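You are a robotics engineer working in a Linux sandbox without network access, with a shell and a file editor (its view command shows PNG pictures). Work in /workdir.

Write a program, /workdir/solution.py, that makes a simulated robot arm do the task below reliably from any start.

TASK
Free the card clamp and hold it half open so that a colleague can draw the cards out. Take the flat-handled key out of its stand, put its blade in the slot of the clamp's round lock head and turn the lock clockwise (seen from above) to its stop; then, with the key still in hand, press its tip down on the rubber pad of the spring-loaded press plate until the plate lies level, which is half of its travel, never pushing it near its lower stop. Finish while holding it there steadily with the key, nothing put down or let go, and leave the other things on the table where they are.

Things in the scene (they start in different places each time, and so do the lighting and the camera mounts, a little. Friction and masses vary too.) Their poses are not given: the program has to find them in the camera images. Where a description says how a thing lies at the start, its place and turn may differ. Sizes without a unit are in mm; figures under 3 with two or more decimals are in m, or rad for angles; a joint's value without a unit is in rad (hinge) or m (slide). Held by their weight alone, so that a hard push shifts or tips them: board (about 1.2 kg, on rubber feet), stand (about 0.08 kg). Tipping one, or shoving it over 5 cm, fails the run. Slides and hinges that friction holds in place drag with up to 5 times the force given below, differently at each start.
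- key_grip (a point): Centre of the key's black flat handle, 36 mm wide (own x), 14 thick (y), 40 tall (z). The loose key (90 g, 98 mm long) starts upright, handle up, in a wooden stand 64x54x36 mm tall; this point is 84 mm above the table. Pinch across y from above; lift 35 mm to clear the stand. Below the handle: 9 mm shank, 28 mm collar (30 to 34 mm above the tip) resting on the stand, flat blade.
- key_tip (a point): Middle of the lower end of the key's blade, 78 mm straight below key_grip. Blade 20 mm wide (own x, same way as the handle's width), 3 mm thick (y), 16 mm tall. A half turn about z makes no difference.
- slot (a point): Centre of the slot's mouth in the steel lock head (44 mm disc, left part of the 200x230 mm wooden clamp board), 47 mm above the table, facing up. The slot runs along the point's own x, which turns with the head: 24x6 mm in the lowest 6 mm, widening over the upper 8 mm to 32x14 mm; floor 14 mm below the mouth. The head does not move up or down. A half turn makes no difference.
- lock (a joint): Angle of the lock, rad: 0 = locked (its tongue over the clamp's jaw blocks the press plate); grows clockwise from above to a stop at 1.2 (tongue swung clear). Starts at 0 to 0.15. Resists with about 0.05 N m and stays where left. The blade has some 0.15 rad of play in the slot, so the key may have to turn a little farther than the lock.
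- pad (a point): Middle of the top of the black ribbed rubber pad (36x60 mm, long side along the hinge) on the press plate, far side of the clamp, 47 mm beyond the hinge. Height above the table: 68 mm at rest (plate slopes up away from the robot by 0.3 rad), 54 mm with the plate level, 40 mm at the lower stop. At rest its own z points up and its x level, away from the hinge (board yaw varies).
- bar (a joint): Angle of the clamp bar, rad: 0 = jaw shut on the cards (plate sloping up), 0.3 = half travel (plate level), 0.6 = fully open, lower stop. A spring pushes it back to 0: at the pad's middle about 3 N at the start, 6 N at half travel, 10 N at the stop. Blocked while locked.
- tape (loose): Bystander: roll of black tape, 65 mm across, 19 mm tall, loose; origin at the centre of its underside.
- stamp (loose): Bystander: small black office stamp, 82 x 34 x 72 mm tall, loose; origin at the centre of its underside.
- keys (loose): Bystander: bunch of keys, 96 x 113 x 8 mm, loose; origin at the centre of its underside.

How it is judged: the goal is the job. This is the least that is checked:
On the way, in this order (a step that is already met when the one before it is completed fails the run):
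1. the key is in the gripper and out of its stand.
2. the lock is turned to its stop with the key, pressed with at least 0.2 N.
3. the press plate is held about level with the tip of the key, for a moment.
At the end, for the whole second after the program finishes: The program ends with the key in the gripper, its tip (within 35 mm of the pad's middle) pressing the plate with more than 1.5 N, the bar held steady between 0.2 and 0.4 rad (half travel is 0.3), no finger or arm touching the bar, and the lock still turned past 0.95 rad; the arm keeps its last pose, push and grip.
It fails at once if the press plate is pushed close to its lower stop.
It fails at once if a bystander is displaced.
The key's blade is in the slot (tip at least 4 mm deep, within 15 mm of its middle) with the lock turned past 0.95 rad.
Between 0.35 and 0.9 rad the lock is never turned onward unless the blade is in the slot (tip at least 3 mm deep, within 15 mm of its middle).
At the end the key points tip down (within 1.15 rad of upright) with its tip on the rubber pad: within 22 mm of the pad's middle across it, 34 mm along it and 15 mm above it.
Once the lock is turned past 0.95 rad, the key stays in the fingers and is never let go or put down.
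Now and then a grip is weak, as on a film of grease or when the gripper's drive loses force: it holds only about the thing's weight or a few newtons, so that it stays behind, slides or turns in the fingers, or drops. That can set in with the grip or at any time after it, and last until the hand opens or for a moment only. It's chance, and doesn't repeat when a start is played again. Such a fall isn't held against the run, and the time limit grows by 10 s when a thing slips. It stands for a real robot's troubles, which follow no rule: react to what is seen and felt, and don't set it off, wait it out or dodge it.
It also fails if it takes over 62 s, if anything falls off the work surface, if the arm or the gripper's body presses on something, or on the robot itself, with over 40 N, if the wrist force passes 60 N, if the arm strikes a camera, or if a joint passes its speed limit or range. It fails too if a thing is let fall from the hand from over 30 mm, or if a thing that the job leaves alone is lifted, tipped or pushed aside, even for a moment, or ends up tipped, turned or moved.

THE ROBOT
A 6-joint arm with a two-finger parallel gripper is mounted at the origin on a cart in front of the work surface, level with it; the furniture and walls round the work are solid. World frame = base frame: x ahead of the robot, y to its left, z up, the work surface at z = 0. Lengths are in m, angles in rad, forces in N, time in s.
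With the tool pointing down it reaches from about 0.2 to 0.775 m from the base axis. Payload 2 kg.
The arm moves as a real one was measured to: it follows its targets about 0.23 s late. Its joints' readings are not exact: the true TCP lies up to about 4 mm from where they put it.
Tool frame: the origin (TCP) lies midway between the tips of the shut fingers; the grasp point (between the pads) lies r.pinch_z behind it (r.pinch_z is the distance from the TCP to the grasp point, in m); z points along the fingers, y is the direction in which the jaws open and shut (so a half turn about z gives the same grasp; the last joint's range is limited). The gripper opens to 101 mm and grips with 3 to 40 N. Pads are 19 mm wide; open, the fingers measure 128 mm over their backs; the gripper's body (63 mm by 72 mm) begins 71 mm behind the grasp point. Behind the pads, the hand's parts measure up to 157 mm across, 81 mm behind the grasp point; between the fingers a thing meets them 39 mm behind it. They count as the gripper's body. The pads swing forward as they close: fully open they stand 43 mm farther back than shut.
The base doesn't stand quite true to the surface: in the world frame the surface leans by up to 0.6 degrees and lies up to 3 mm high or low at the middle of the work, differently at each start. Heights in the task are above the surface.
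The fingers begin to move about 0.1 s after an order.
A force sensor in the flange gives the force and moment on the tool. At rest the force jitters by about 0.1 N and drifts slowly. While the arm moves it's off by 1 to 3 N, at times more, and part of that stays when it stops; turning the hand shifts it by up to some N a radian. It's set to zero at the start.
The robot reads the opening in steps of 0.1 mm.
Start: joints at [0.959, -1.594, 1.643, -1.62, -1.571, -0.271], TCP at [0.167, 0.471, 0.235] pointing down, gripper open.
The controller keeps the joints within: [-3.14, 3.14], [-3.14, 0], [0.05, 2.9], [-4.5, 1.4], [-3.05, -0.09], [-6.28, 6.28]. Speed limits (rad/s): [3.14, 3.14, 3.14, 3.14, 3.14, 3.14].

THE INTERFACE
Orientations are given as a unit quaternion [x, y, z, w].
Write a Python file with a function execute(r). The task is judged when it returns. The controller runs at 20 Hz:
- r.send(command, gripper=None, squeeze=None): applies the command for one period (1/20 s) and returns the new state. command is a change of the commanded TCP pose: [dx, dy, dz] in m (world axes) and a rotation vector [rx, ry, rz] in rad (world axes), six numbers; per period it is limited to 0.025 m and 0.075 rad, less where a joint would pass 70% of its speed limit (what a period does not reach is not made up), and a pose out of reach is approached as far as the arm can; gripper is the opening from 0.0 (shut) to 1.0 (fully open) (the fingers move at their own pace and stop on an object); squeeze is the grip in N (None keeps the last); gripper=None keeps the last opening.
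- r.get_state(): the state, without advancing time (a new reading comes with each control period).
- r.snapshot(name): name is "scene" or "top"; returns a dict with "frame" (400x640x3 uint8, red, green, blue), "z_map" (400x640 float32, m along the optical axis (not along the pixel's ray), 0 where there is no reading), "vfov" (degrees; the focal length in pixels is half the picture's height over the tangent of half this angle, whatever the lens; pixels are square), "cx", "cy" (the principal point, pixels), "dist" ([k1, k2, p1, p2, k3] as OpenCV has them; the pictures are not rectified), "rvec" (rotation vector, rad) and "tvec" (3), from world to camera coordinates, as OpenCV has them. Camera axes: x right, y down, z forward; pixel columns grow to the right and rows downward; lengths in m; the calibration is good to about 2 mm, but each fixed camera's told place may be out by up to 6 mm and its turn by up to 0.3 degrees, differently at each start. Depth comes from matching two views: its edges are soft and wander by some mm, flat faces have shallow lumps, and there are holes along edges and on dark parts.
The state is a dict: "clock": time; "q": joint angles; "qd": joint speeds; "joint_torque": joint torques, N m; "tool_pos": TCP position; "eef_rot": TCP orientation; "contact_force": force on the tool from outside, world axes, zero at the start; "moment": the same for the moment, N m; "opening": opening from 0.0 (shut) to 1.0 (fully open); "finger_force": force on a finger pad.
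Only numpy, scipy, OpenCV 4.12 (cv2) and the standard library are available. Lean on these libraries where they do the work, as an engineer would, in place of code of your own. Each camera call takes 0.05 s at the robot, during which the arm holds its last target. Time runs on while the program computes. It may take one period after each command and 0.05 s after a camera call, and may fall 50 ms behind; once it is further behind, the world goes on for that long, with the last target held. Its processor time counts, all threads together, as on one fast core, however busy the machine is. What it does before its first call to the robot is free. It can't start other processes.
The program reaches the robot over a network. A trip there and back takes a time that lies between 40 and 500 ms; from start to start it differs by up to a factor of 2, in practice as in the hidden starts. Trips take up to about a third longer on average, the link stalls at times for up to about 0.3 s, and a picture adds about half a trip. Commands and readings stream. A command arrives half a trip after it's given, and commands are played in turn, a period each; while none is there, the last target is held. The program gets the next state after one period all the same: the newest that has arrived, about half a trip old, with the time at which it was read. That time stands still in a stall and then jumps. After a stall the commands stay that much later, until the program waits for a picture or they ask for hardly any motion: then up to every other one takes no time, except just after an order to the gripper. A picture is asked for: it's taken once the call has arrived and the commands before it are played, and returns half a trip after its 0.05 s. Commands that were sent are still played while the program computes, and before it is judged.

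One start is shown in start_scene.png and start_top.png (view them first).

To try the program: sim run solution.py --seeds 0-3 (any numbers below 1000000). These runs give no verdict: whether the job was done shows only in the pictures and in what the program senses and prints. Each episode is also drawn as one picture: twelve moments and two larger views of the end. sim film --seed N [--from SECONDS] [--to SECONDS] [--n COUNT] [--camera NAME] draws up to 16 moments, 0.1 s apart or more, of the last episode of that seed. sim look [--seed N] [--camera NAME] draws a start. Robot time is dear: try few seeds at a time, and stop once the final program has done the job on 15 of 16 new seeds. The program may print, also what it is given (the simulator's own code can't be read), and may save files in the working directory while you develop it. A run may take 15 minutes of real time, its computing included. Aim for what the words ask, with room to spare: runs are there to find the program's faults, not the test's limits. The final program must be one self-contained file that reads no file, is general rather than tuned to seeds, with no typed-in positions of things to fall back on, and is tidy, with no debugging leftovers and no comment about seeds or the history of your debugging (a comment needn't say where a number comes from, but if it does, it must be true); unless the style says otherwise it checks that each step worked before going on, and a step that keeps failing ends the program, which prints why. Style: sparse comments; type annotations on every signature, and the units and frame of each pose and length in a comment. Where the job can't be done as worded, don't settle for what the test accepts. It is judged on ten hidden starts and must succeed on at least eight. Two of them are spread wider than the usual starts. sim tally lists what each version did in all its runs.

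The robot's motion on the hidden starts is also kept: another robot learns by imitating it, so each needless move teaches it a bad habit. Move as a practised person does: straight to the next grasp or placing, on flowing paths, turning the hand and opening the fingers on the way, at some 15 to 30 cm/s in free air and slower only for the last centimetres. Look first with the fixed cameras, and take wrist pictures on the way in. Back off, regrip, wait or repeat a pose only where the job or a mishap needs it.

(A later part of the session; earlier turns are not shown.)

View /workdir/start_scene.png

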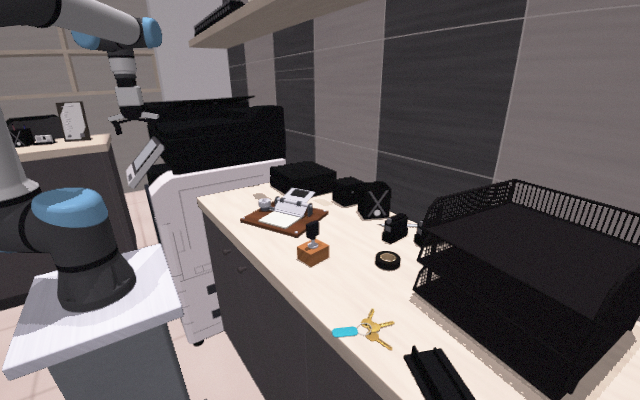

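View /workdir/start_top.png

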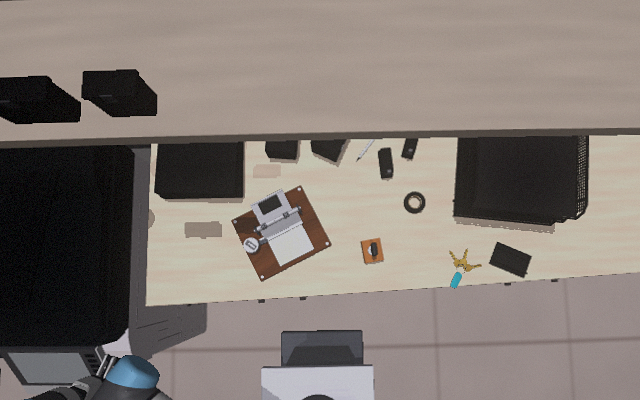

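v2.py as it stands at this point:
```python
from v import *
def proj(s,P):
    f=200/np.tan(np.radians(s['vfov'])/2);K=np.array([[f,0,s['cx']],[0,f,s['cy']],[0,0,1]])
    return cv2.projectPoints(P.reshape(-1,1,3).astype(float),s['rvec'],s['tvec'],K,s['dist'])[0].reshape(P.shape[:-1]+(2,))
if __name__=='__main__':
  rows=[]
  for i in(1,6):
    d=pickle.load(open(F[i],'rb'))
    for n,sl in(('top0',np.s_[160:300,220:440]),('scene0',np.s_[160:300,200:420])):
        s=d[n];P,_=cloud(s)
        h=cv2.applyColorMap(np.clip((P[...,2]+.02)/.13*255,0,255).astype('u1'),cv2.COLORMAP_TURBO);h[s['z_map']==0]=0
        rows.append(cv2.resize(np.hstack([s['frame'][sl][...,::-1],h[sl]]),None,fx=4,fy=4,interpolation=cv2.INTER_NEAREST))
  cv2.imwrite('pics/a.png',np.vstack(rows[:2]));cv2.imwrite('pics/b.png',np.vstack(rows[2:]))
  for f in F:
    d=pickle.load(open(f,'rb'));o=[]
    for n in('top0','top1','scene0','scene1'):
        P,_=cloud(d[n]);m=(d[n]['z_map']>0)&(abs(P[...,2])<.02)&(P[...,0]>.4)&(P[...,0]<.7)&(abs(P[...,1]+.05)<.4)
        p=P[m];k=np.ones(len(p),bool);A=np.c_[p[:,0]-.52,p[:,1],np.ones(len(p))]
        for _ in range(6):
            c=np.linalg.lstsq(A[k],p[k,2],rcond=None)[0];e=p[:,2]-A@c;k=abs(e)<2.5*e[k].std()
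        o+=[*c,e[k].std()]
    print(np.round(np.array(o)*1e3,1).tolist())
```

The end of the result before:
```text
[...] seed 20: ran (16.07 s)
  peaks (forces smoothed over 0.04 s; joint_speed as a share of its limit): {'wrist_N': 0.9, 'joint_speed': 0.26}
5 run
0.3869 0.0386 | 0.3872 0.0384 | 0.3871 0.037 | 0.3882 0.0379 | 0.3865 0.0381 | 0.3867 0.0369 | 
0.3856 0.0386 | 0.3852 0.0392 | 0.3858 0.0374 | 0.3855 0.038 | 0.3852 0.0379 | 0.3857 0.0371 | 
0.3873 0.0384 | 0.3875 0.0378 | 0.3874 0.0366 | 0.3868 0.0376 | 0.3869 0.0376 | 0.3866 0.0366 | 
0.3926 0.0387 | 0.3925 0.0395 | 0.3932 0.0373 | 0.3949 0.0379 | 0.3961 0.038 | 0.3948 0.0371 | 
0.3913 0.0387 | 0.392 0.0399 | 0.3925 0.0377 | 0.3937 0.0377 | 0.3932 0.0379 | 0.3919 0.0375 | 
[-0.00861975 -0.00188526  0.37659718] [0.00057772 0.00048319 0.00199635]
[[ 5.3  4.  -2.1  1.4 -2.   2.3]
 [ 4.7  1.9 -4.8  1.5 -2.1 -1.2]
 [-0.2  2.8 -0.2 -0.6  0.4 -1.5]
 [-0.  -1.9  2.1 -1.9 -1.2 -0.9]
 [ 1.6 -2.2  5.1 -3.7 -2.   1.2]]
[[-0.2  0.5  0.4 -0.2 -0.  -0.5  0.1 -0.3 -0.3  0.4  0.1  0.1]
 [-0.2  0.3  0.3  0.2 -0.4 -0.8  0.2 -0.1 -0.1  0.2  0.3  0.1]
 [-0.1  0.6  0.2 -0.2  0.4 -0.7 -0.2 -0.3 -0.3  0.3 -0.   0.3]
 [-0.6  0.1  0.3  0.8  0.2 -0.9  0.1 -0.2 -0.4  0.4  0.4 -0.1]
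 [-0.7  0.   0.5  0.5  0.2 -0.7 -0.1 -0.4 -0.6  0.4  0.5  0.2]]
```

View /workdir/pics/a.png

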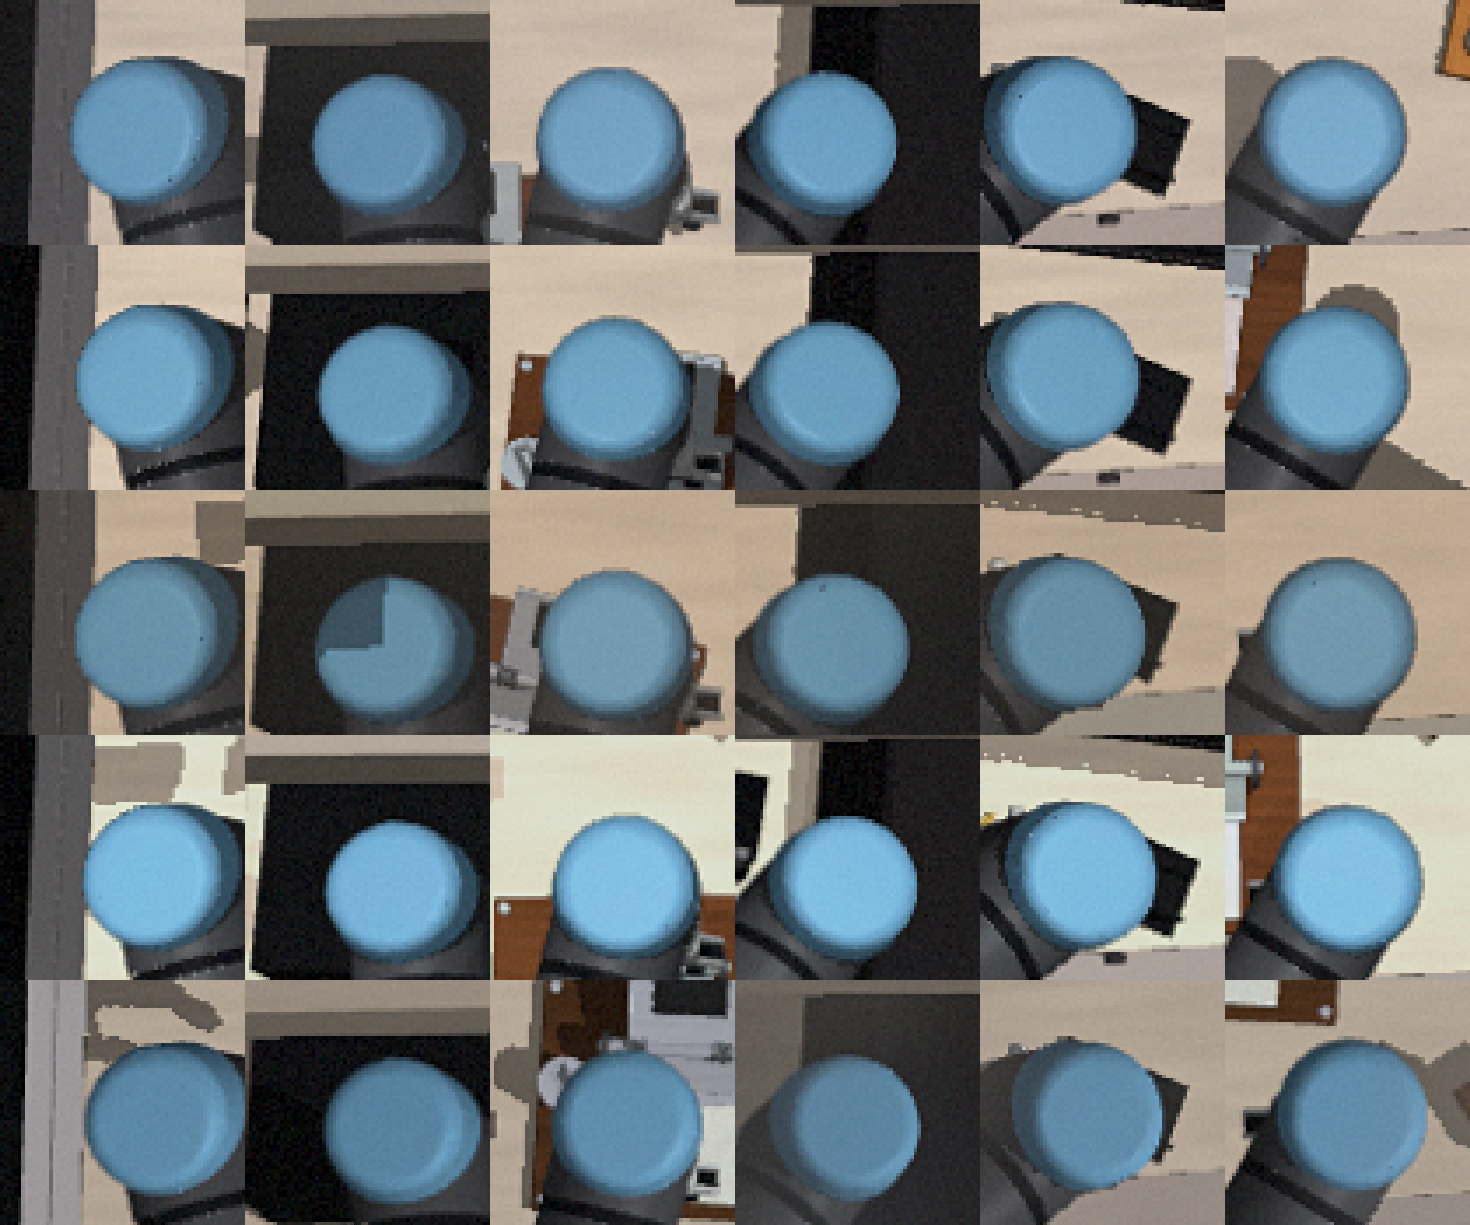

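```bash
cd /workdir; cat > p_vision.py <<'E'
"""Unlock the card clamp with its key, then hold the press plate level with the key's tip.

Lengths are in m, angles in rad, forces in N, times in s. "World" is the robot's base frame.
A "place" is [x, y, yaw] on the table, in the world frame as the top camera tells it.
"""
from __future__ import annotations

from collections.abc import Callable
from dataclasses import dataclass
from typing import Any

import cv2
import numpy as np
from scipy.optimize import least_squares
from scipy.spatial.transform import Rotation

Array = np.ndarray

# Heights above the table, m.
BOARD_TOP, STAND_TOP, SLOT_MOUTH, SLOT_FLOOR = 0.012, 0.036, 0.047, 0.033
GRIP_HEIGHT, HINGE_HEIGHT = 0.084, 0.045
# Board frame (origin at its middle, x towards the pad, y to the left), m and rad.
SCREWS = np.array([[0.09, 0.105], [0.09, -0.105], [-0.09, -0.105], [-0.09, 0.105]])
SLOT_XY = np.array([0.003, 0.089])
HINGE_XY = np.array([0.036, -0.010])
SLOT_YAW_LOCKED, LOCK_TRAVEL, BLADE_PLAY = 0.6, 1.2, 0.15
# Pad's middle from the hinge, along and above the plate, m; the plate's slope at rest, rad.
PAD_ARM, PAD_RISE, REST_SLOPE = 0.047, 0.009, 0.3
# Key frame, m: distances from the handle's centre down to the tip and to the collar.
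KEY_TIP, KEY_COLLAR = 0.078, 0.046
# Blue wrist cap from the TCP with the tool down, in axes turned with the first joint, m.
CAP_CENTROID = np.array([-0.0075, -0.0015, 0.377])
CAP_TOP, CAP_RADIUS = 0.389, 0.038
# Searched part of the work surface, world frame, m: x from, x to, y from, y to.
WORK_AREA = (0.25, 0.82, -0.56, 0.48)


class Failure(Exception):
    """A step failed for good."""


def turn2(yaw: float) -> Array:
    return np.array([[np.cos(yaw), -np.sin(yaw)], [np.sin(yaw), np.cos(yaw)]])


def on_place(place: Array, xy: Array) -> Array:
    """Points xy (m, the thing's own frame) in the frame of its place."""
    return place[:2] + np.asarray(xy) @ turn2(place[2]).T


def nearest_half_turn(yaw: float, near: float) -> float:
    return near + (yaw - near + np.pi / 2) % np.pi - np.pi / 2


# ---------------------------------------------------------------- seeing

class View:
    """One picture. Points are in m, in the world frame as this camera tells it."""

    def __init__(self, shot: dict[str, Any], table: Array | None = None) -> None:
        self.rgb = shot["frame"].astype(np.float32)
        self.depth = shot["z_map"]
        self.focal = self.depth.shape[0] / 2 / np.tan(np.radians(shot["vfov"]) / 2)
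        self.matrix = np.array([[self.focal, 0, shot["cx"]], [0, self.focal, shot["cy"]], [0, 0, 1]])
        self.dist, self.rvec, self.tvec = (np.asarray(shot[k], float) for k in ("dist", "rvec", "tvec"))
        self.rot = cv2.Rodrigues(self.rvec)[0]
        self.eye = -self.rot.T @ self.tvec
        self.table = self.fit_table() if table is None else table  # z = table @ [x, y, 1]

    def pixels(self, points: Array) -> Array:
        flat = np.ascontiguousarray(points, float).reshape(-1, 1, 3)
        uv = cv2.projectPoints(flat, self.rvec, self.tvec, self.matrix, self.dist)[0]
        return uv.reshape(*np.shape(points)[:-1], 2)

    def rays(self, uv: Array) -> Array:
        flat = cv2.undistortPoints(np.asarray(uv, float).reshape(-1, 1, 2), self.matrix, self.dist)[:, 0]
        return np.c_[flat, np.ones(len(flat))] @ self.rot

    def lift(self, xy: Array, height: float | Array) -> Array:
        z = xy @ self.table[:2] + self.table[2] + height
        return np.concatenate([xy, np.asarray(z)[..., None]], -1)

    def height(self, points: Array) -> Array:
        return points[..., 2] - points[..., :2] @ self.table[:2] - self.table[2]

    def window(self, centre: Array, radius: float) -> tuple[slice, slice]:
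        u, v = self.pixels(centre)
        n = radius * self.focal / (self.rot @ centre + self.tvec)[2]
        rows, cols = self.depth.shape
        return (slice(*np.clip([v - n, v + n + 1], 0, rows).astype(int)),
                slice(*np.clip([u - n, u + n + 1], 0, cols).astype(int)))

    def cloud(self, window: tuple[slice, slice]) -> tuple[Array, Array]:
        """Points and colours of the pixels that have a depth."""
        v, u = np.mgrid[window]
        seen = self.depth[window] > 0
        if not seen.any():
            return np.empty((0, 3)), np.empty((0, 3))
        points = self.eye + self.rays(np.c_[u[seen], v[seen]]) * self.depth[window][seen][:, None]
        return points, self.rgb[window][seen]

    def fit_table(self) -> Array:
        rows, cols = self.depth.shape
        points, colours = self.cloud(np.s_[0:rows:3, 0:cols:3])
        x, y, z = points.T
        near = (abs(z) < 0.025) & (x > 0.4) & (x < 0.72) & (abs(y) < 0.45)
        if near.sum() < 200:
            raise Failure("the table is not in the picture")
        near &= colours[:, 1] > 0.75 * np.median(colours[near, 1])
        terms, z = np.c_[x, y, np.ones(len(x))][near], z[near]
        keep = abs(z - np.median(z)) < 0.008
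        for _ in range(6):
            plane = np.linalg.lstsq(terms[keep], z[keep], rcond=None)[0]
            error = z - terms @ plane
            keep = abs(error) < 2.5 * error[keep].std()
        return plane

    def plan(self, image: Array, xy: Array, height: float) -> Array:
        """The image sampled at a grid of table positions xy, at a height above the table."""
        coarse = self.pixels(self.lift(xy, height)).astype(np.float32)
        return cv2.remap(image, coarse, None, cv2.INTER_LINEAR)


def grid(x0: float, x1: float, y0: float, y1: float, step: float) -> Array:
    return np.dstack(np.meshgrid(np.arange(x0, x1 + step / 2, step), np.arange(y0, y1 + step / 2, step),
                                 indexing="ij"))


def in_box(xy: Array, x0: float, x1: float, y0: float, y1: float) -> Array:
    return (xy[..., 0] > x0) & (xy[..., 0] < x1) & (xy[..., 1] > y0) & (xy[..., 1] < y1)


def wood_map(top: View, height: float) -> Array:
    """How much each cell of the work area looks like brown wood at this height, 0 to 1."""
    xy = grid(*WORK_AREA, 0.004)
    rgb = top.plan(top.rgb, xy, height) + 8
    depth = top.plan(cv2.medianBlur(top.depth, 5), xy, height)
    level = abs(depth - (top.lift(xy, height) @ top.rot.T + top.tvec)[..., 2]) < 0.014
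    red = np.log(rgb[..., 0] / rgb[..., 1])
    bright = rgb[..., 1] > np.percentile(rgb[..., 1], 70)
    return (np.clip((red - np.median(red[bright]) - 0.05) / 0.12, 0, 1) * level).astype(np.float32)


def match(wood: Array, pattern: Callable[[Array], Array], reach: float, yaws: Array) -> tuple[Array, float]:
    """Best place and score of a pattern (a function of the thing's own xy, m) in a wood map."""
    xy = grid(-reach, reach, -reach, reach, 0.004)
    padded = np.pad(wood, len(xy) // 2)
    best, place = -np.inf, np.zeros(3)
    for yaw in yaws:
        template = pattern(xy @ turn2(yaw)).astype(np.float32)
        scores = cv2.matchTemplate(padded, template / template.clip(0).sum(), cv2.TM_CCORR)
        _, score, _, (col, row) = cv2.minMaxLoc(scores)
        if score > best:
            best, place = score, np.array([WORK_AREA[0] + 0.004 * row, WORK_AREA[2] + 0.004 * col, yaw])
    return place, best


def find_board(top: View) -> Array:
    def pattern(xy: Array) -> Array:
        wood = in_box(xy, -0.1, 0.1, -0.115, 0.115) & ~in_box(xy, -0.088, 0.11, -0.066, 0.046)
        return 2.0 * wood - in_box(xy, -0.112, 0.112, -0.127, 0.127)

    place, score = match(wood_map(top, BOARD_TOP), pattern, 0.168, np.arange(-1.44, 1.45, 0.08))
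    if score < 0.35:
        raise Failure("the clamp board was not found")
    blue = top.rgb[..., 2]
    spots = cv2.GaussianBlur(blue, (0, 0), 0.8) - cv2.morphologyEx(blue, cv2.MORPH_OPEN, np.ones((7, 7)))
    for reach in (0.013, 0.008):
        screws = []
        for guess in on_place(place, SCREWS):
            xy = guess + grid(-reach, reach, -reach, reach, 0.001)
            patch = top.plan(spots, xy, BOARD_TOP + 0.002)
            weight = (patch - 0.55 * patch.max()).clip(0)
            screws.append(np.tensordot(weight, xy, 2) / max(weight.sum(), 1e-9))
        fit = least_squares(lambda p: (on_place(p, SCREWS) - screws).ravel(), place, loss="cauchy", f_scale=0.002)
        place = fit.x
    if np.median(abs(fit.fun)) > 0.002:
        raise Failure("the clamp board's corner screws were not found")
    return place


def find_slot_yaw(top: View, board: Array) -> float:
    """Yaw of the slot (rad, world), from the dark outline of its mouth."""
    xy = grid(-0.018, 0.018, -0.018, 0.018, 0.001)
    patch = top.plan(top.rgb[..., 1], on_place(board, SLOT_XY) + xy, SLOT_MOUTH - 0.003)
    disc = np.hypot(xy[..., 0], xy[..., 1]) < 0.018
    yaws = board[2] + SLOT_YAW_LOCKED - np.linspace(0, 0.15, 7)
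    scores = []
    for yaw in yaws:
        along, across = abs(xy @ turn2(yaw)).transpose(2, 0, 1)
        outline = np.exp(-(np.maximum(along - 0.014, across - 0.005) / 0.003) ** 2)
        scores.append(np.corrcoef(outline[disc], patch[disc])[0, 1])
    return float(yaws[np.argmin(scores)])


def prism(outline: Array, low: float, high: float) -> tuple[Array, Array]:
    return np.vstack([outline, outline]), np.repeat([low, high], len(outline))


def find_key_in_stand(top: View) -> Array | None:
    """Place of the upright key, by fitting a drawing of key and stand to the picture."""
    def pattern(xy: Array) -> Array:
        wood = in_box(xy, -0.032, 0.032, -0.027, 0.027)
        return (1.5 * wood - 0.5 * in_box(xy, -0.044, 0.044, -0.039, 0.039)) * (np.hypot(*xy.T).T > 0.016)

    place, score = match(wood_map(top, STAND_TOP), pattern, 0.06, np.arange(0, np.pi, np.pi / 16))
    if score < 0.35:
        return None
    window = top.window(top.lift(place[:2], 0.05), 0.062)
    points, _ = top.cloud(window)
    heights = top.height(points[np.hypot(*(points[:, :2] - place[:2]).T) < 0.025])
    if np.sum(heights > 0.08) < 8:
        return None

    box = np.array([[1, 1], [1, -1], [-1, -1], [-1, 1]]) * [0.032, 0.027]
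    angles = np.arange(16) * np.pi / 8 + np.pi / 16
    circle = np.c_[np.cos(angles), np.sin(angles)]
    handle = 0.007 * circle + np.sign(circle) * [0.011, 0]
    parts = [prism(box, 0, STAND_TOP), prism(box, STAND_TOP, STAND_TOP),
             prism(0.014 * circle, STAND_TOP, STAND_TOP + 0.004), prism(handle, 0.066, 0.103)]
    rgb = top.rgb[window]
    rows, cols = rgb.shape[:2]
    corner = np.array([window[1].start, window[0].start])
    # Differences along the table's own colour count less: shadows fall there.
    table = np.median(rgb.reshape(-1, 3), 0)
    table /= np.linalg.norm(table)
    colours = rgb.reshape(-1, 3) @ (np.eye(3) - 0.75 * np.outer(table, table))

    def misfit(guess: Array) -> Array:
        labels = np.zeros((rows * 5, cols * 5), np.uint8)
        for label, (outline, height) in enumerate(parts, 1):
            uv = (top.pixels(top.lift(on_place(guess, outline), height)) - corner + 0.5) * 5 - 0.5
            cv2.fillConvexPoly(labels, cv2.convexHull(np.int32(uv * 16)), label, shift=4)
        cover = [cv2.resize((labels == k).astype(np.float32), (cols, rows), interpolation=cv2.INTER_AREA)
                 for k in range(len(parts) + 1)]
        cover = np.stack([cv2.GaussianBlur(c, (3, 3), 0.5).ravel() for c in cover], 1)
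        return (colours - cover @ np.linalg.lstsq(cover, colours, rcond=None)[0]).ravel()

    def slopes(guess: Array) -> Array:
        return np.stack([(misfit(guess + d) - misfit(guess - d)) / (2 * d.sum())
                         for d in np.diag([0.0008, 0.0008, 0.03])], 1)

    fits = [least_squares(misfit, place + [0, 0, quarter], slopes, x_scale=[0.001, 0.001, 0.04],
                          loss="soft_l1", f_scale=6, max_nfev=5) for quarter in (0, np.pi / 2)]
    return min(fits, key=lambda fit: fit.cost).x


def camera_shift(top: View, state: dict[str, Any]) -> Array | None:
    """What to add (m, world axes) to the top camera's points to get the arm's, from the wrist cap."""
    tcp = state["tool_pos"]
    cap = tcp + np.r_[turn2(state["q"][0]) @ CAP_CENTROID[:2], CAP_CENTROID[2]]
    window = top.window(cap, 0.07)
    red, _, blue = top.rgb[window].transpose(2, 0, 1)
    _, labels, stats, centres = cv2.connectedComponentsWithStats(np.uint8((blue - red) / (blue + red + 20) > 0.1))
    label = labels[labels.shape[0] // 2, labels.shape[1] // 2]
    distance = (top.rot @ cap + top.tvec)[2]
    radius = np.sqrt(stats[label, cv2.CC_STAT_AREA] / np.pi) * distance / top.focal
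    if label == 0 or abs(radius - CAP_RADIUS) > 0.003:
        return None
    ray = top.rays(centres[label] + [window[1].start, window[0].start])[0]
    core = (cv2.erode(np.uint8(labels == label), np.ones((19, 19))) > 0) & (top.depth[window] > 0)
    if not core.any():
        return None
    seen_top = top.eye[2] + ray[2] * np.median(top.depth[window][core])
    rise = tcp[2] + CAP_TOP - seen_top
    return cap - (top.eye + ray * (cap[2] - rise - top.eye[2]) / ray[2])

E
cat > t1.py <<'E'
from p_vision import *
import pickle,glob,time
S=[pickle.load(open(f,'rb')) for f in sorted(glob.glob('data/g*'))];S=[(d['top0'],d['top1']) for d in S]
S+=[(pickle.load(open(f,'rb'))[1][0][0],)*2 for f in sorted(glob.glob('data/c*'))]
tiles=[];heads=[]
for a,b in S:
    R=[]
    for s in(a,b):
        t0=time.process_time();v=View(s);t1=time.process_time();B=find_board(v);t2=time.process_time();y=find_slot_yaw(v,B);k=find_key_in_stand(v);t3=time.process_time()
        R.append(np.r_[B,B[2]+.6-y,k[:2],nearest_half_turn(k[2],0)])
    print(R[0].round(3),((R[0]-R[1])*1e3).round(1),np.round([t1-t0,t2-t1,t3-t2],2))
    g=grid(-.05,.05,-.05,.05,.0005)[::-1,::-1]
    im=v.plan(v.rgb,on_place(k,g),.036);cv2.rectangle(im,(46,36),(154,164),(0,255,0));im2=v.plan(v.rgb,on_place(k,g),.102);cv2.rectangle(im2,(86,64),(114,136),(0,255,0))
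    im3=v.plan(v.rgb,on_place(np.r_[on_place(B,SLOT_XY),y],g),.047);heads.append(im3.copy());cv2.rectangle(im3,(86,68),(114,132),(255,0,0))
    tiles.append(np.hstack([im,im2,im3]))
cv2.imwrite('pics/a.png',np.vstack([np.hstack(tiles[i:i+3]) for i in range(0,21,3)])[...,::-1])
h=np.mean(heads,0)[...,1];m=(h>.5*(h[100,62:70].mean()+70))&(np.hypot(*np.mgrid[-100:101,-100:101])<55)
c=max(cv2.findContours(m.astype('u1'),0,1)[0],key=len);print(cv2.minEnclosingCircle(c));print(h[100,50:150:2].round(),h[50:150:2,100].round())
E
python3 t1.py
```

View /workdir/pics/a.png

```text
[ 0.582 -0.001 -0.62   0.15   0.521 -0.197  0.167] [ 0.1 -0.  -0.8  0.  -0.1 -0.  -3.8] [0.01 0.11 0.13]
[ 0.571 -0.042  0.15   0.125  0.509 -0.305 -0.594] [ 0.1  0.1 -0.5  0.   0.1  0.1  2.3] [0.01 0.09 0.11]
[ 0.483  0.065 -0.112  0.075  0.562 -0.195  0.187] [ 0.  -0.   0.6  0.  -0.  -0.   1.7] [0.01 0.1  0.1 ]
[ 0.556  0.114  0.224  0.15   0.586 -0.257 -0.296] [-0.   0.   0.1  0.   0.1 -0.1  6.4] [0.01 0.11 0.1 ]
[ 0.491  0.131 -0.036  0.1    0.454 -0.286 -0.63 ] [-0.  -0.1 -0.3  0.  -0.1  0.1  3.4] [0.01 0.11 0.12]
[ 0.584  0.077 -0.242  0.     0.466 -0.123 -0.065] [-0.  -0.  -0.2  0.  -0.   0.   0.6] [0.01 0.11 0.13]
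[ 0.5    0.088  0.025  0.1    0.526 -0.239 -0.254] [-0.   0.1 -0.1  0.  -0.  -0.  -0.1] [0.01 0.11 0.13]
[ 0.545  0.01  -0.178  0.075  0.464 -0.167  0.329] [-0.1 -0.   0.1  0.   0.   0.   1.3] [0.01 0.11 0.09]
[ 0.555  0.042  0.159  0.05   0.585 -0.26   0.186] [ 0.   0.   0.5  0.  -0.1  0.  -2.8] [0.01 0.09 0.07]
[ 0.498 -0.044 -0.091  0.125  0.422 -0.268  0.274] [ 0.   0.   0.1  0.  -0.   0.1  1.6] [0.01 0.08 0.08]
[ 0.574 -0.031 -0.041  0.025  0.447 -0.293 -0.716] [-0.   0.  -0.5  0.  -0.1 -0.1  4.5] [0.01 0.09 0.11]
[ 0.551  0.109  0.143  0.     0.516 -0.248 -0.298] [ 0.   0.  -0.2  0.  -0.   0.   0.5] [0.01 0.1  0.12]
[ 0.531  0.027  0.237  0.1    0.62  -0.192  0.677] [ 0.   0.   0.3  0.   0.1 -0.1  5.5] [0.01 0.11 0.14]
[ 0.547 -0.036 -0.495  0.025  0.421 -0.195  0.308] [ 0.   0.   0.1  0.   0.  -0.  -1. ] [0.01 0.09 0.11]
[ 0.593 -0.017 -0.114  0.125  0.473 -0.182 -0.251] [-0.  -0.   0.3  0.  -0.  -0.  -0.2] [0.01 0.07 0.07]
[ 0.558  0.014 -0.544  0.1    0.573 -0.34  -0.006] [ 0.1 -0.  -0.   0.  -0.1 -0.1  6.7] [0.01 0.11 0.13]
[ 0.479  0.18  -0.024  0.1    0.517 -0.234 -0.229] [0. 0. 0. 0. 0. 0. 0.] [0.01 0.1  0.08]
[ 0.534  0.025 -0.109  0.1    0.636 -0.159  0.432] [0. 0. 0. 0. 0. 0. 0.] [0.01 0.07 0.07]
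[ 0.515  0.098 -0.258  0.125  0.419 -0.299 -0.069] [0. 0. 0. 0. 0. 0. 0.] [0.01 0.1  0.09]
[ 0.487  0.02   0.005  0.025  0.59  -0.2    0.864] [0. 0. 0. 0. 0. 0. 0.] [0.01 0.07 0.1 ]
[ 0.606 -0.027 -0.066  0.1    0.427 -0.268  0.535] [0. 0. 0. 0. 0. 0. 0.] [0.01 0.1  0.14]
((93.24777221679688, 96.15592956542969), 49.234336853027344)
[150. 137. 132. 137. 150. 164. 172. 175. 175. 175. 175. 175. 175. 175.
 174. 169. 157. 139. 121. 109. 105. 108. 120. 136. 152. 161. 162. 151.
 133. 119. 119. 132. 148. 163. 172. 177. 178. 178. 178. 178. 178. 178.
 177. 171. 159. 141. 113.  82.  57.  47.] [ 55.  66.  89. 120. 148. 166. 168. 159. 145. 130. 118. 108. 102.  99.
 104. 118. 135. 147. 155. 158. 160. 161. 163. 164. 162. 161. 162. 165.
 166. 166. 166. 167. 167. 167. 169. 164. 151. 136. 126. 125. 133. 148.
 162. 169. 162. 146. 123.  98.  76.  60.]
[ WARN:0@10.812] global loadsave.cpp:1063 imwrite_ Unsupported depth image for selected encoder is fallbacked to CV_8U.
```

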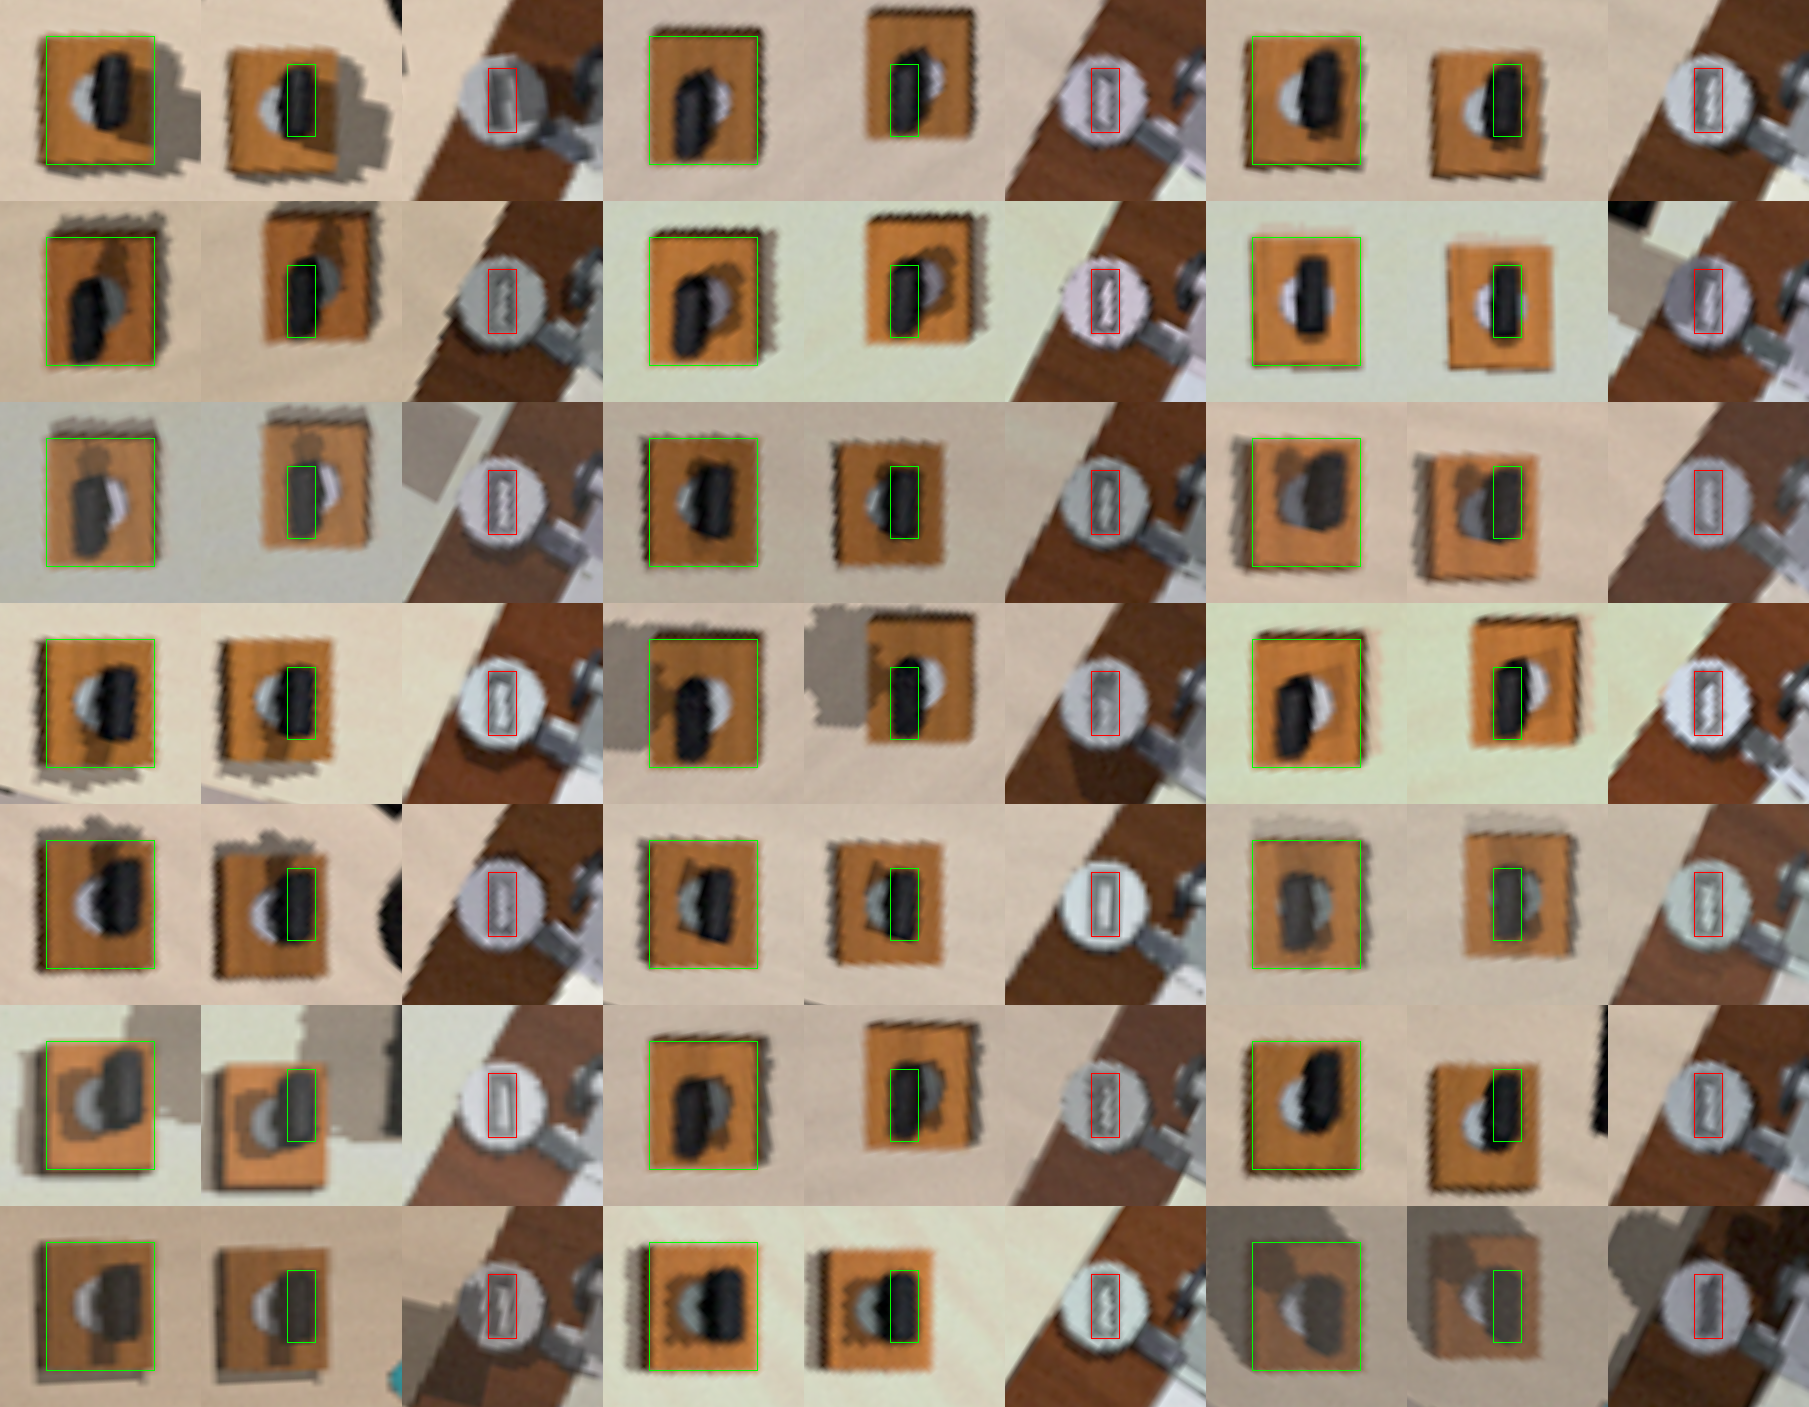

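```bash
cd /workdir; cat > p_arm.py <<'E'

# ---------------------------------------------------------------- moving

DT = 0.05
State = dict[str, Any]


def tool_down(yaw: float) -> Rotation:
    return Rotation.from_euler("xz", [np.pi, yaw])


def rounded(corners: Array, radius: float) -> Array:
    """A dense path through the corner points (m) with the bends rounded off."""
    path = [corners[:1]]
    u = np.linspace(0, 1, 24)[:, None]
    for i in range(1, len(corners) - 1):
        ends = []
        for j in (i - 1, i + 1):
            leg = corners[j] - corners[i]
            share = 1.0 if j in (0, len(corners) - 1) else 0.5
            ends.append(corners[i] + leg * min(share, radius / (np.linalg.norm(leg) + 1e-9)))
        path.append((1 - u) ** 2 * ends[0] + 2 * u * (1 - u) * corners[i] + u ** 2 * ends[1])
    return np.vstack(path + [corners[-1:]])


class Arm:
    """The commanded TCP pose (pos in m and rot, world frame) and the newest readings."""

    def __init__(self, robot: Any) -> None:
        self.robot = robot
        self.state: State = robot.get_state()
        self.pos = np.array(self.state["tool_pos"])
        self.rot = Rotation.from_quat(self.state["eef_rot"])
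        self.recent: list[State] = [self.state]
        self.opening: float | None = None

    def step(self, pos: Array | None = None, rot: Rotation | None = None) -> None:
        pos = self.pos if pos is None else np.array(pos)
        rot = self.rot if rot is None else rot
        command = np.r_[pos - self.pos, (rot * self.rot.inv()).as_rotvec()]
        self.state = self.robot.send(command, gripper=self.opening, squeeze=SQUEEZE)
        self.pos, self.rot, self.opening = pos, rot, None
        self.recent = self.recent[-19:] + [self.state]

    def mean(self, name: str, count: int) -> Array:
        return np.mean([state[name] for state in self.recent[-count:]], 0)

    def gap(self) -> float:
        return self.state["opening"] * FULL_OPENING

    def set_gap(self, gap: float) -> None:
        self.opening = gap / FULL_OPENING

    def move(self, corners: list[Array], rot: Rotation | None = None, speed: float = 0.29,
             turn_span: tuple[float, float] = (0.0, 1.0), end_speed: float = 0.0,
             stop: Callable[[], bool] | None = None) -> bool:
        """Flow past the corners (m, world), turning within a share of the way. False if stopped."""
        path = rounded(np.array([self.pos, *corners]), 0.06)
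        length = np.r_[0, np.cumsum(np.linalg.norm(np.diff(path, axis=0), axis=1))]
        start = self.rot
        swing = np.zeros(3) if rot is None else (rot * start.inv()).as_rotvec()
        total = max(length[-1], 1e-6)
        speed = min(speed, MAX_TURN_RATE * total * (turn_span[1] - turn_span[0]) / (1.5 * np.linalg.norm(swing) + 1e-9))
        done = pace = 0.0
        while done < total:
            pace = min(speed, pace + ACCEL * DT, np.sqrt(end_speed ** 2 + 2 * BRAKE * (total - done)) - BRAKE * DT / 2)
            done = min(total, done + max(pace, 0.01) * DT)
            u = np.clip((done / total - turn_span[0]) / (turn_span[1] - turn_span[0]), 0, 1)
            self.step(np.array([np.interp(done, length, axis) for axis in path.T]),
                      Rotation.from_rotvec(swing * u * u * (3 - 2 * u)) * start)
            if stop is not None and stop():
                return False
        return True

    def wait(self, seconds: float) -> None:
        for _ in range(round(seconds / DT)):
            self.step()

    def look(self, camera: str, table: Array | None = None) -> View:
        shot = self.robot.snapshot(camera)
        self.state = self.robot.get_state()
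        return View(shot, table)

FULL_OPENING, SQUEEZE, MAX_TURN_RATE, ACCEL, BRAKE = 0.101, 35.0, 1.3, 0.7, 0.45
E
cat > p_exp.py <<'E'

def execute(r):
    arm=Arm(r);top=arm.look('top');scene=arm.look('scene')
    board=find_board(top);sy=find_slot_yaw(top,board);key=find_key_in_stand(top)
    ky=nearest_half_turn(key[2],.6);sy=nearest_half_turn(sy,ky+.2)
    tilt=.4*(top.table[:2]+scene.table[:2])
    g=top.lift(key[:2],GRIP_HEIGHT-r.pinch_z);up=np.array([0,0,1.])
    h=g+up*.06;h[0]=min(h[0],.6)
    arm.set_gap(.05);mark('go')
    arm.move([h+up*.04,h],tool_down(ky),turn_span=(0,.9))
    v=arm.look('top',top.table);sh=camera_shift(v,arm.state);print('shift',sh,'tilt',tilt,top.lift(key[:2],0)[2]+sh[2])
    g=g+sh;mark('down')
    arm.move([g+up*.03,g],speed=.12);arm.wait(.1);arm.set_gap(0);mark('close');arm.wait(.9);print('gap',arm.gap())
    sxy=on_place(board,SLOT_XY)
    def at(xy,tip): return np.r_[xy+sh[:2],g[2]+tip-.006+tilt@(xy-key[:2])]
    mark('lift');s=at(sxy,.062)
    arm.move([g+up*.11,s+up*.055,s],tool_down(sy),turn_span=(.15,.85))
    v=arm.look('top',top.table);s2=camera_shift(v,arm.state);print('shift',s2)
    if s2 is not None: sh=s2
    arm.look('scene',scene.table);mark('insert');f0=arm.mean('contact_force',1)
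    arm.move([at(sxy,.052)],speed=.05);f0=arm.mean('contact_force',3)
    hit=lambda:np.linalg.norm(arm.state['contact_force']-f0)>5
    arm.move([at(sxy,.038)],speed=.015,stop=hit);arm.move([at(sxy,.028)],speed=.005,stop=hit);mark('hit');arm.wait(.6)
    arm.move([arm.pos+up*.003],speed=.02);arm.wait(.5);mark('turn');m0=arm.mean('moment',4)[2]
    end=nearest_half_turn(board[2]+.6,sy)-1.35;y=sy
    while y>end-.15 and arm.state['moment'][2]-m0<.45:
        y-=np.clip((y-end)*2,.15,.9)*DT;arm.step(rot=tool_down(y))
    print('turn',y-end);mark('stop');arm.wait(.5);arm.look('scene',scene.table)
    for _ in range(4): y+=.03;arm.step(rot=tool_down(y))
    def pad(a):
        sl=REST_SLOPE-a;return at(on_place(board,HINGE_XY+[PAD_ARM*np.cos(sl)-PAD_RISE*np.sin(sl),0]),HINGE_HEIGHT+PAD_ARM*np.sin(sl)+PAD_RISE*np.cos(sl))
    mark('out');arm.move([at(sxy,.1),pad(0)+up*.035,pad(0)+up*.008],tool_down(nearest_half_turn(board[2]+np.pi/2,y)),turn_span=(.25,.85))
    arm.look('scene',scene.table);mark('press');f0=arm.mean('contact_force',1)
    arm.move([pad(0),pad(.3)],speed=.015,stop=lambda:np.linalg.norm(arm.state['contact_force']-f0)>13);arm.wait(1);arm.look('scene',scene.table);arm.look('top',top.table)
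E
cat > p_rec.py <<'E'

import pickle as _pk, time as _tm
_L={'log':[],'shots':[],'marks':[]}
def mark(n): _L['marks'].append((n,len(_L['log'])))
class _Rec:
    def __init__(s,r): s.r=r;s.pinch_z=r.pinch_z;s.c=np.r_[r.get_state()['tool_pos'],0,0,0]
    def get_state(s): return s.r.get_state()
    def send(s,c,gripper=None,squeeze=None):
        st=s.r.send(c,gripper=gripper,squeeze=squeeze);s.c=s.c+c;_L['log'].append((s.c,st));return st
    def snapshot(s,n):
        x=s.r.snapshot(n);_L['shots'].append((n,x,s.r.get_state(),len(_L['log'])));return x
_ex=execute
def execute(r):
    try:_ex(_Rec(r))
    finally:
        n='/workdir/data/r%d.pkl'%(_tm.time_ns()//1000%10**11);_pk.dump(_L,open(n,'wb'));print(n)
E
cat > show.py <<'E'
import pickle,sys,numpy as np
from scipy.spatial.transform import Rotation as R
np.set_printoptions(suppress=True,linewidth=200,floatmode='fixed')
L=pickle.load(open(sys.argv[1],'rb'));M={i:n for n,i in L['marks']}
for n,_,s,i in L['shots']: M[i]=M.get(i,'')+' [%s %.2f]'%(n,s['clock'])
a,b,k=(float(x) for x in sys.argv[2:5])
for i,(c,s) in enumerate(L['log']):
  if a<=s['clock']<=b:
    if i in M: print(M[i])
    m=R.from_quat(s['eef_rot']).as_matrix()
    if i%k==0: print('%.2f'%s['clock'],(c[:3]*1e3).round(1),((s['tool_pos']-c[:3])*1e3).round(1),'%.3f %.3f'%(c[5]+1.23,np.arctan2(m[1,0],m[0,0])),s['contact_force'].round(1),s['moment'].round(2),'%.1f %.0f'%(s['opening']*101,s['finger_force']))
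E
cat p_vision.py p_arm.py p_exp.py p_rec.py > dev.py; sim run dev.py --seeds 0-2
```

```text
seed 0: ran (20.9 s, 0.12 s of it while the program computed)
  peaks (forces smoothed over 0.04 s; joint_speed as a share of its limit): {'wrist_N': 12.36, 'joint_speed': 0.32}
  printed:
    shift [-0.00478002 -0.00180792 -0.00607711] tilt [-0.00051041  0.00666171] -0.003449698161032836
    gap 0.013315367063492064
    shift [-0.00816929  0.00332578 -0.00834915]
    turn -0.15495583686139924
    /workdir/data/r14590632780.pkl
seed 1: ran (22.97 s, 0.13 s of it while the program computed)
  peaks (forces smoothed over 0.04 s; joint_speed as a share of its limit): {'wrist_N': 3.77, 'joint_speed': 0.33}
  printed:
    shift [ 0.00273201 -0.00799923 -0.00627904] tilt [-0.00560939  0.0028514 ] -0.005428612200398011
    gap 0.015099900793650794
    shift [-0.00094468 -0.00160606 -0.00611734]
    turn -0.15245425960644932
    /workdir/data/r14600209631.pkl
seed 2: ran (21.72 s, 0.13 s of it while the program computed)
  peaks (forces smoothed over 0.04 s; joint_speed as a share of its limit): {'wrist_N': 8.04, 'joint_speed': 0.32}
  printed:
    shift [-0.0051924  -0.00304765 -0.00882393] tilt [0.00362913 0.00891181] -0.007705025413764959
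    gap 0.013589910714285716
    shift [-0.00592659  0.00295297 -0.01000027]
    turn -0.15245425960645242
    /workdir/data/r14601178300.pkl
seed 0 drawn, picture: /workdir/pics/film_26_0.png
seed 1 drawn, picture: /workdir/pics/film_26_1.png
seed 2 drawn, picture: /workdir/pics/film_26_2.png
3 run
```

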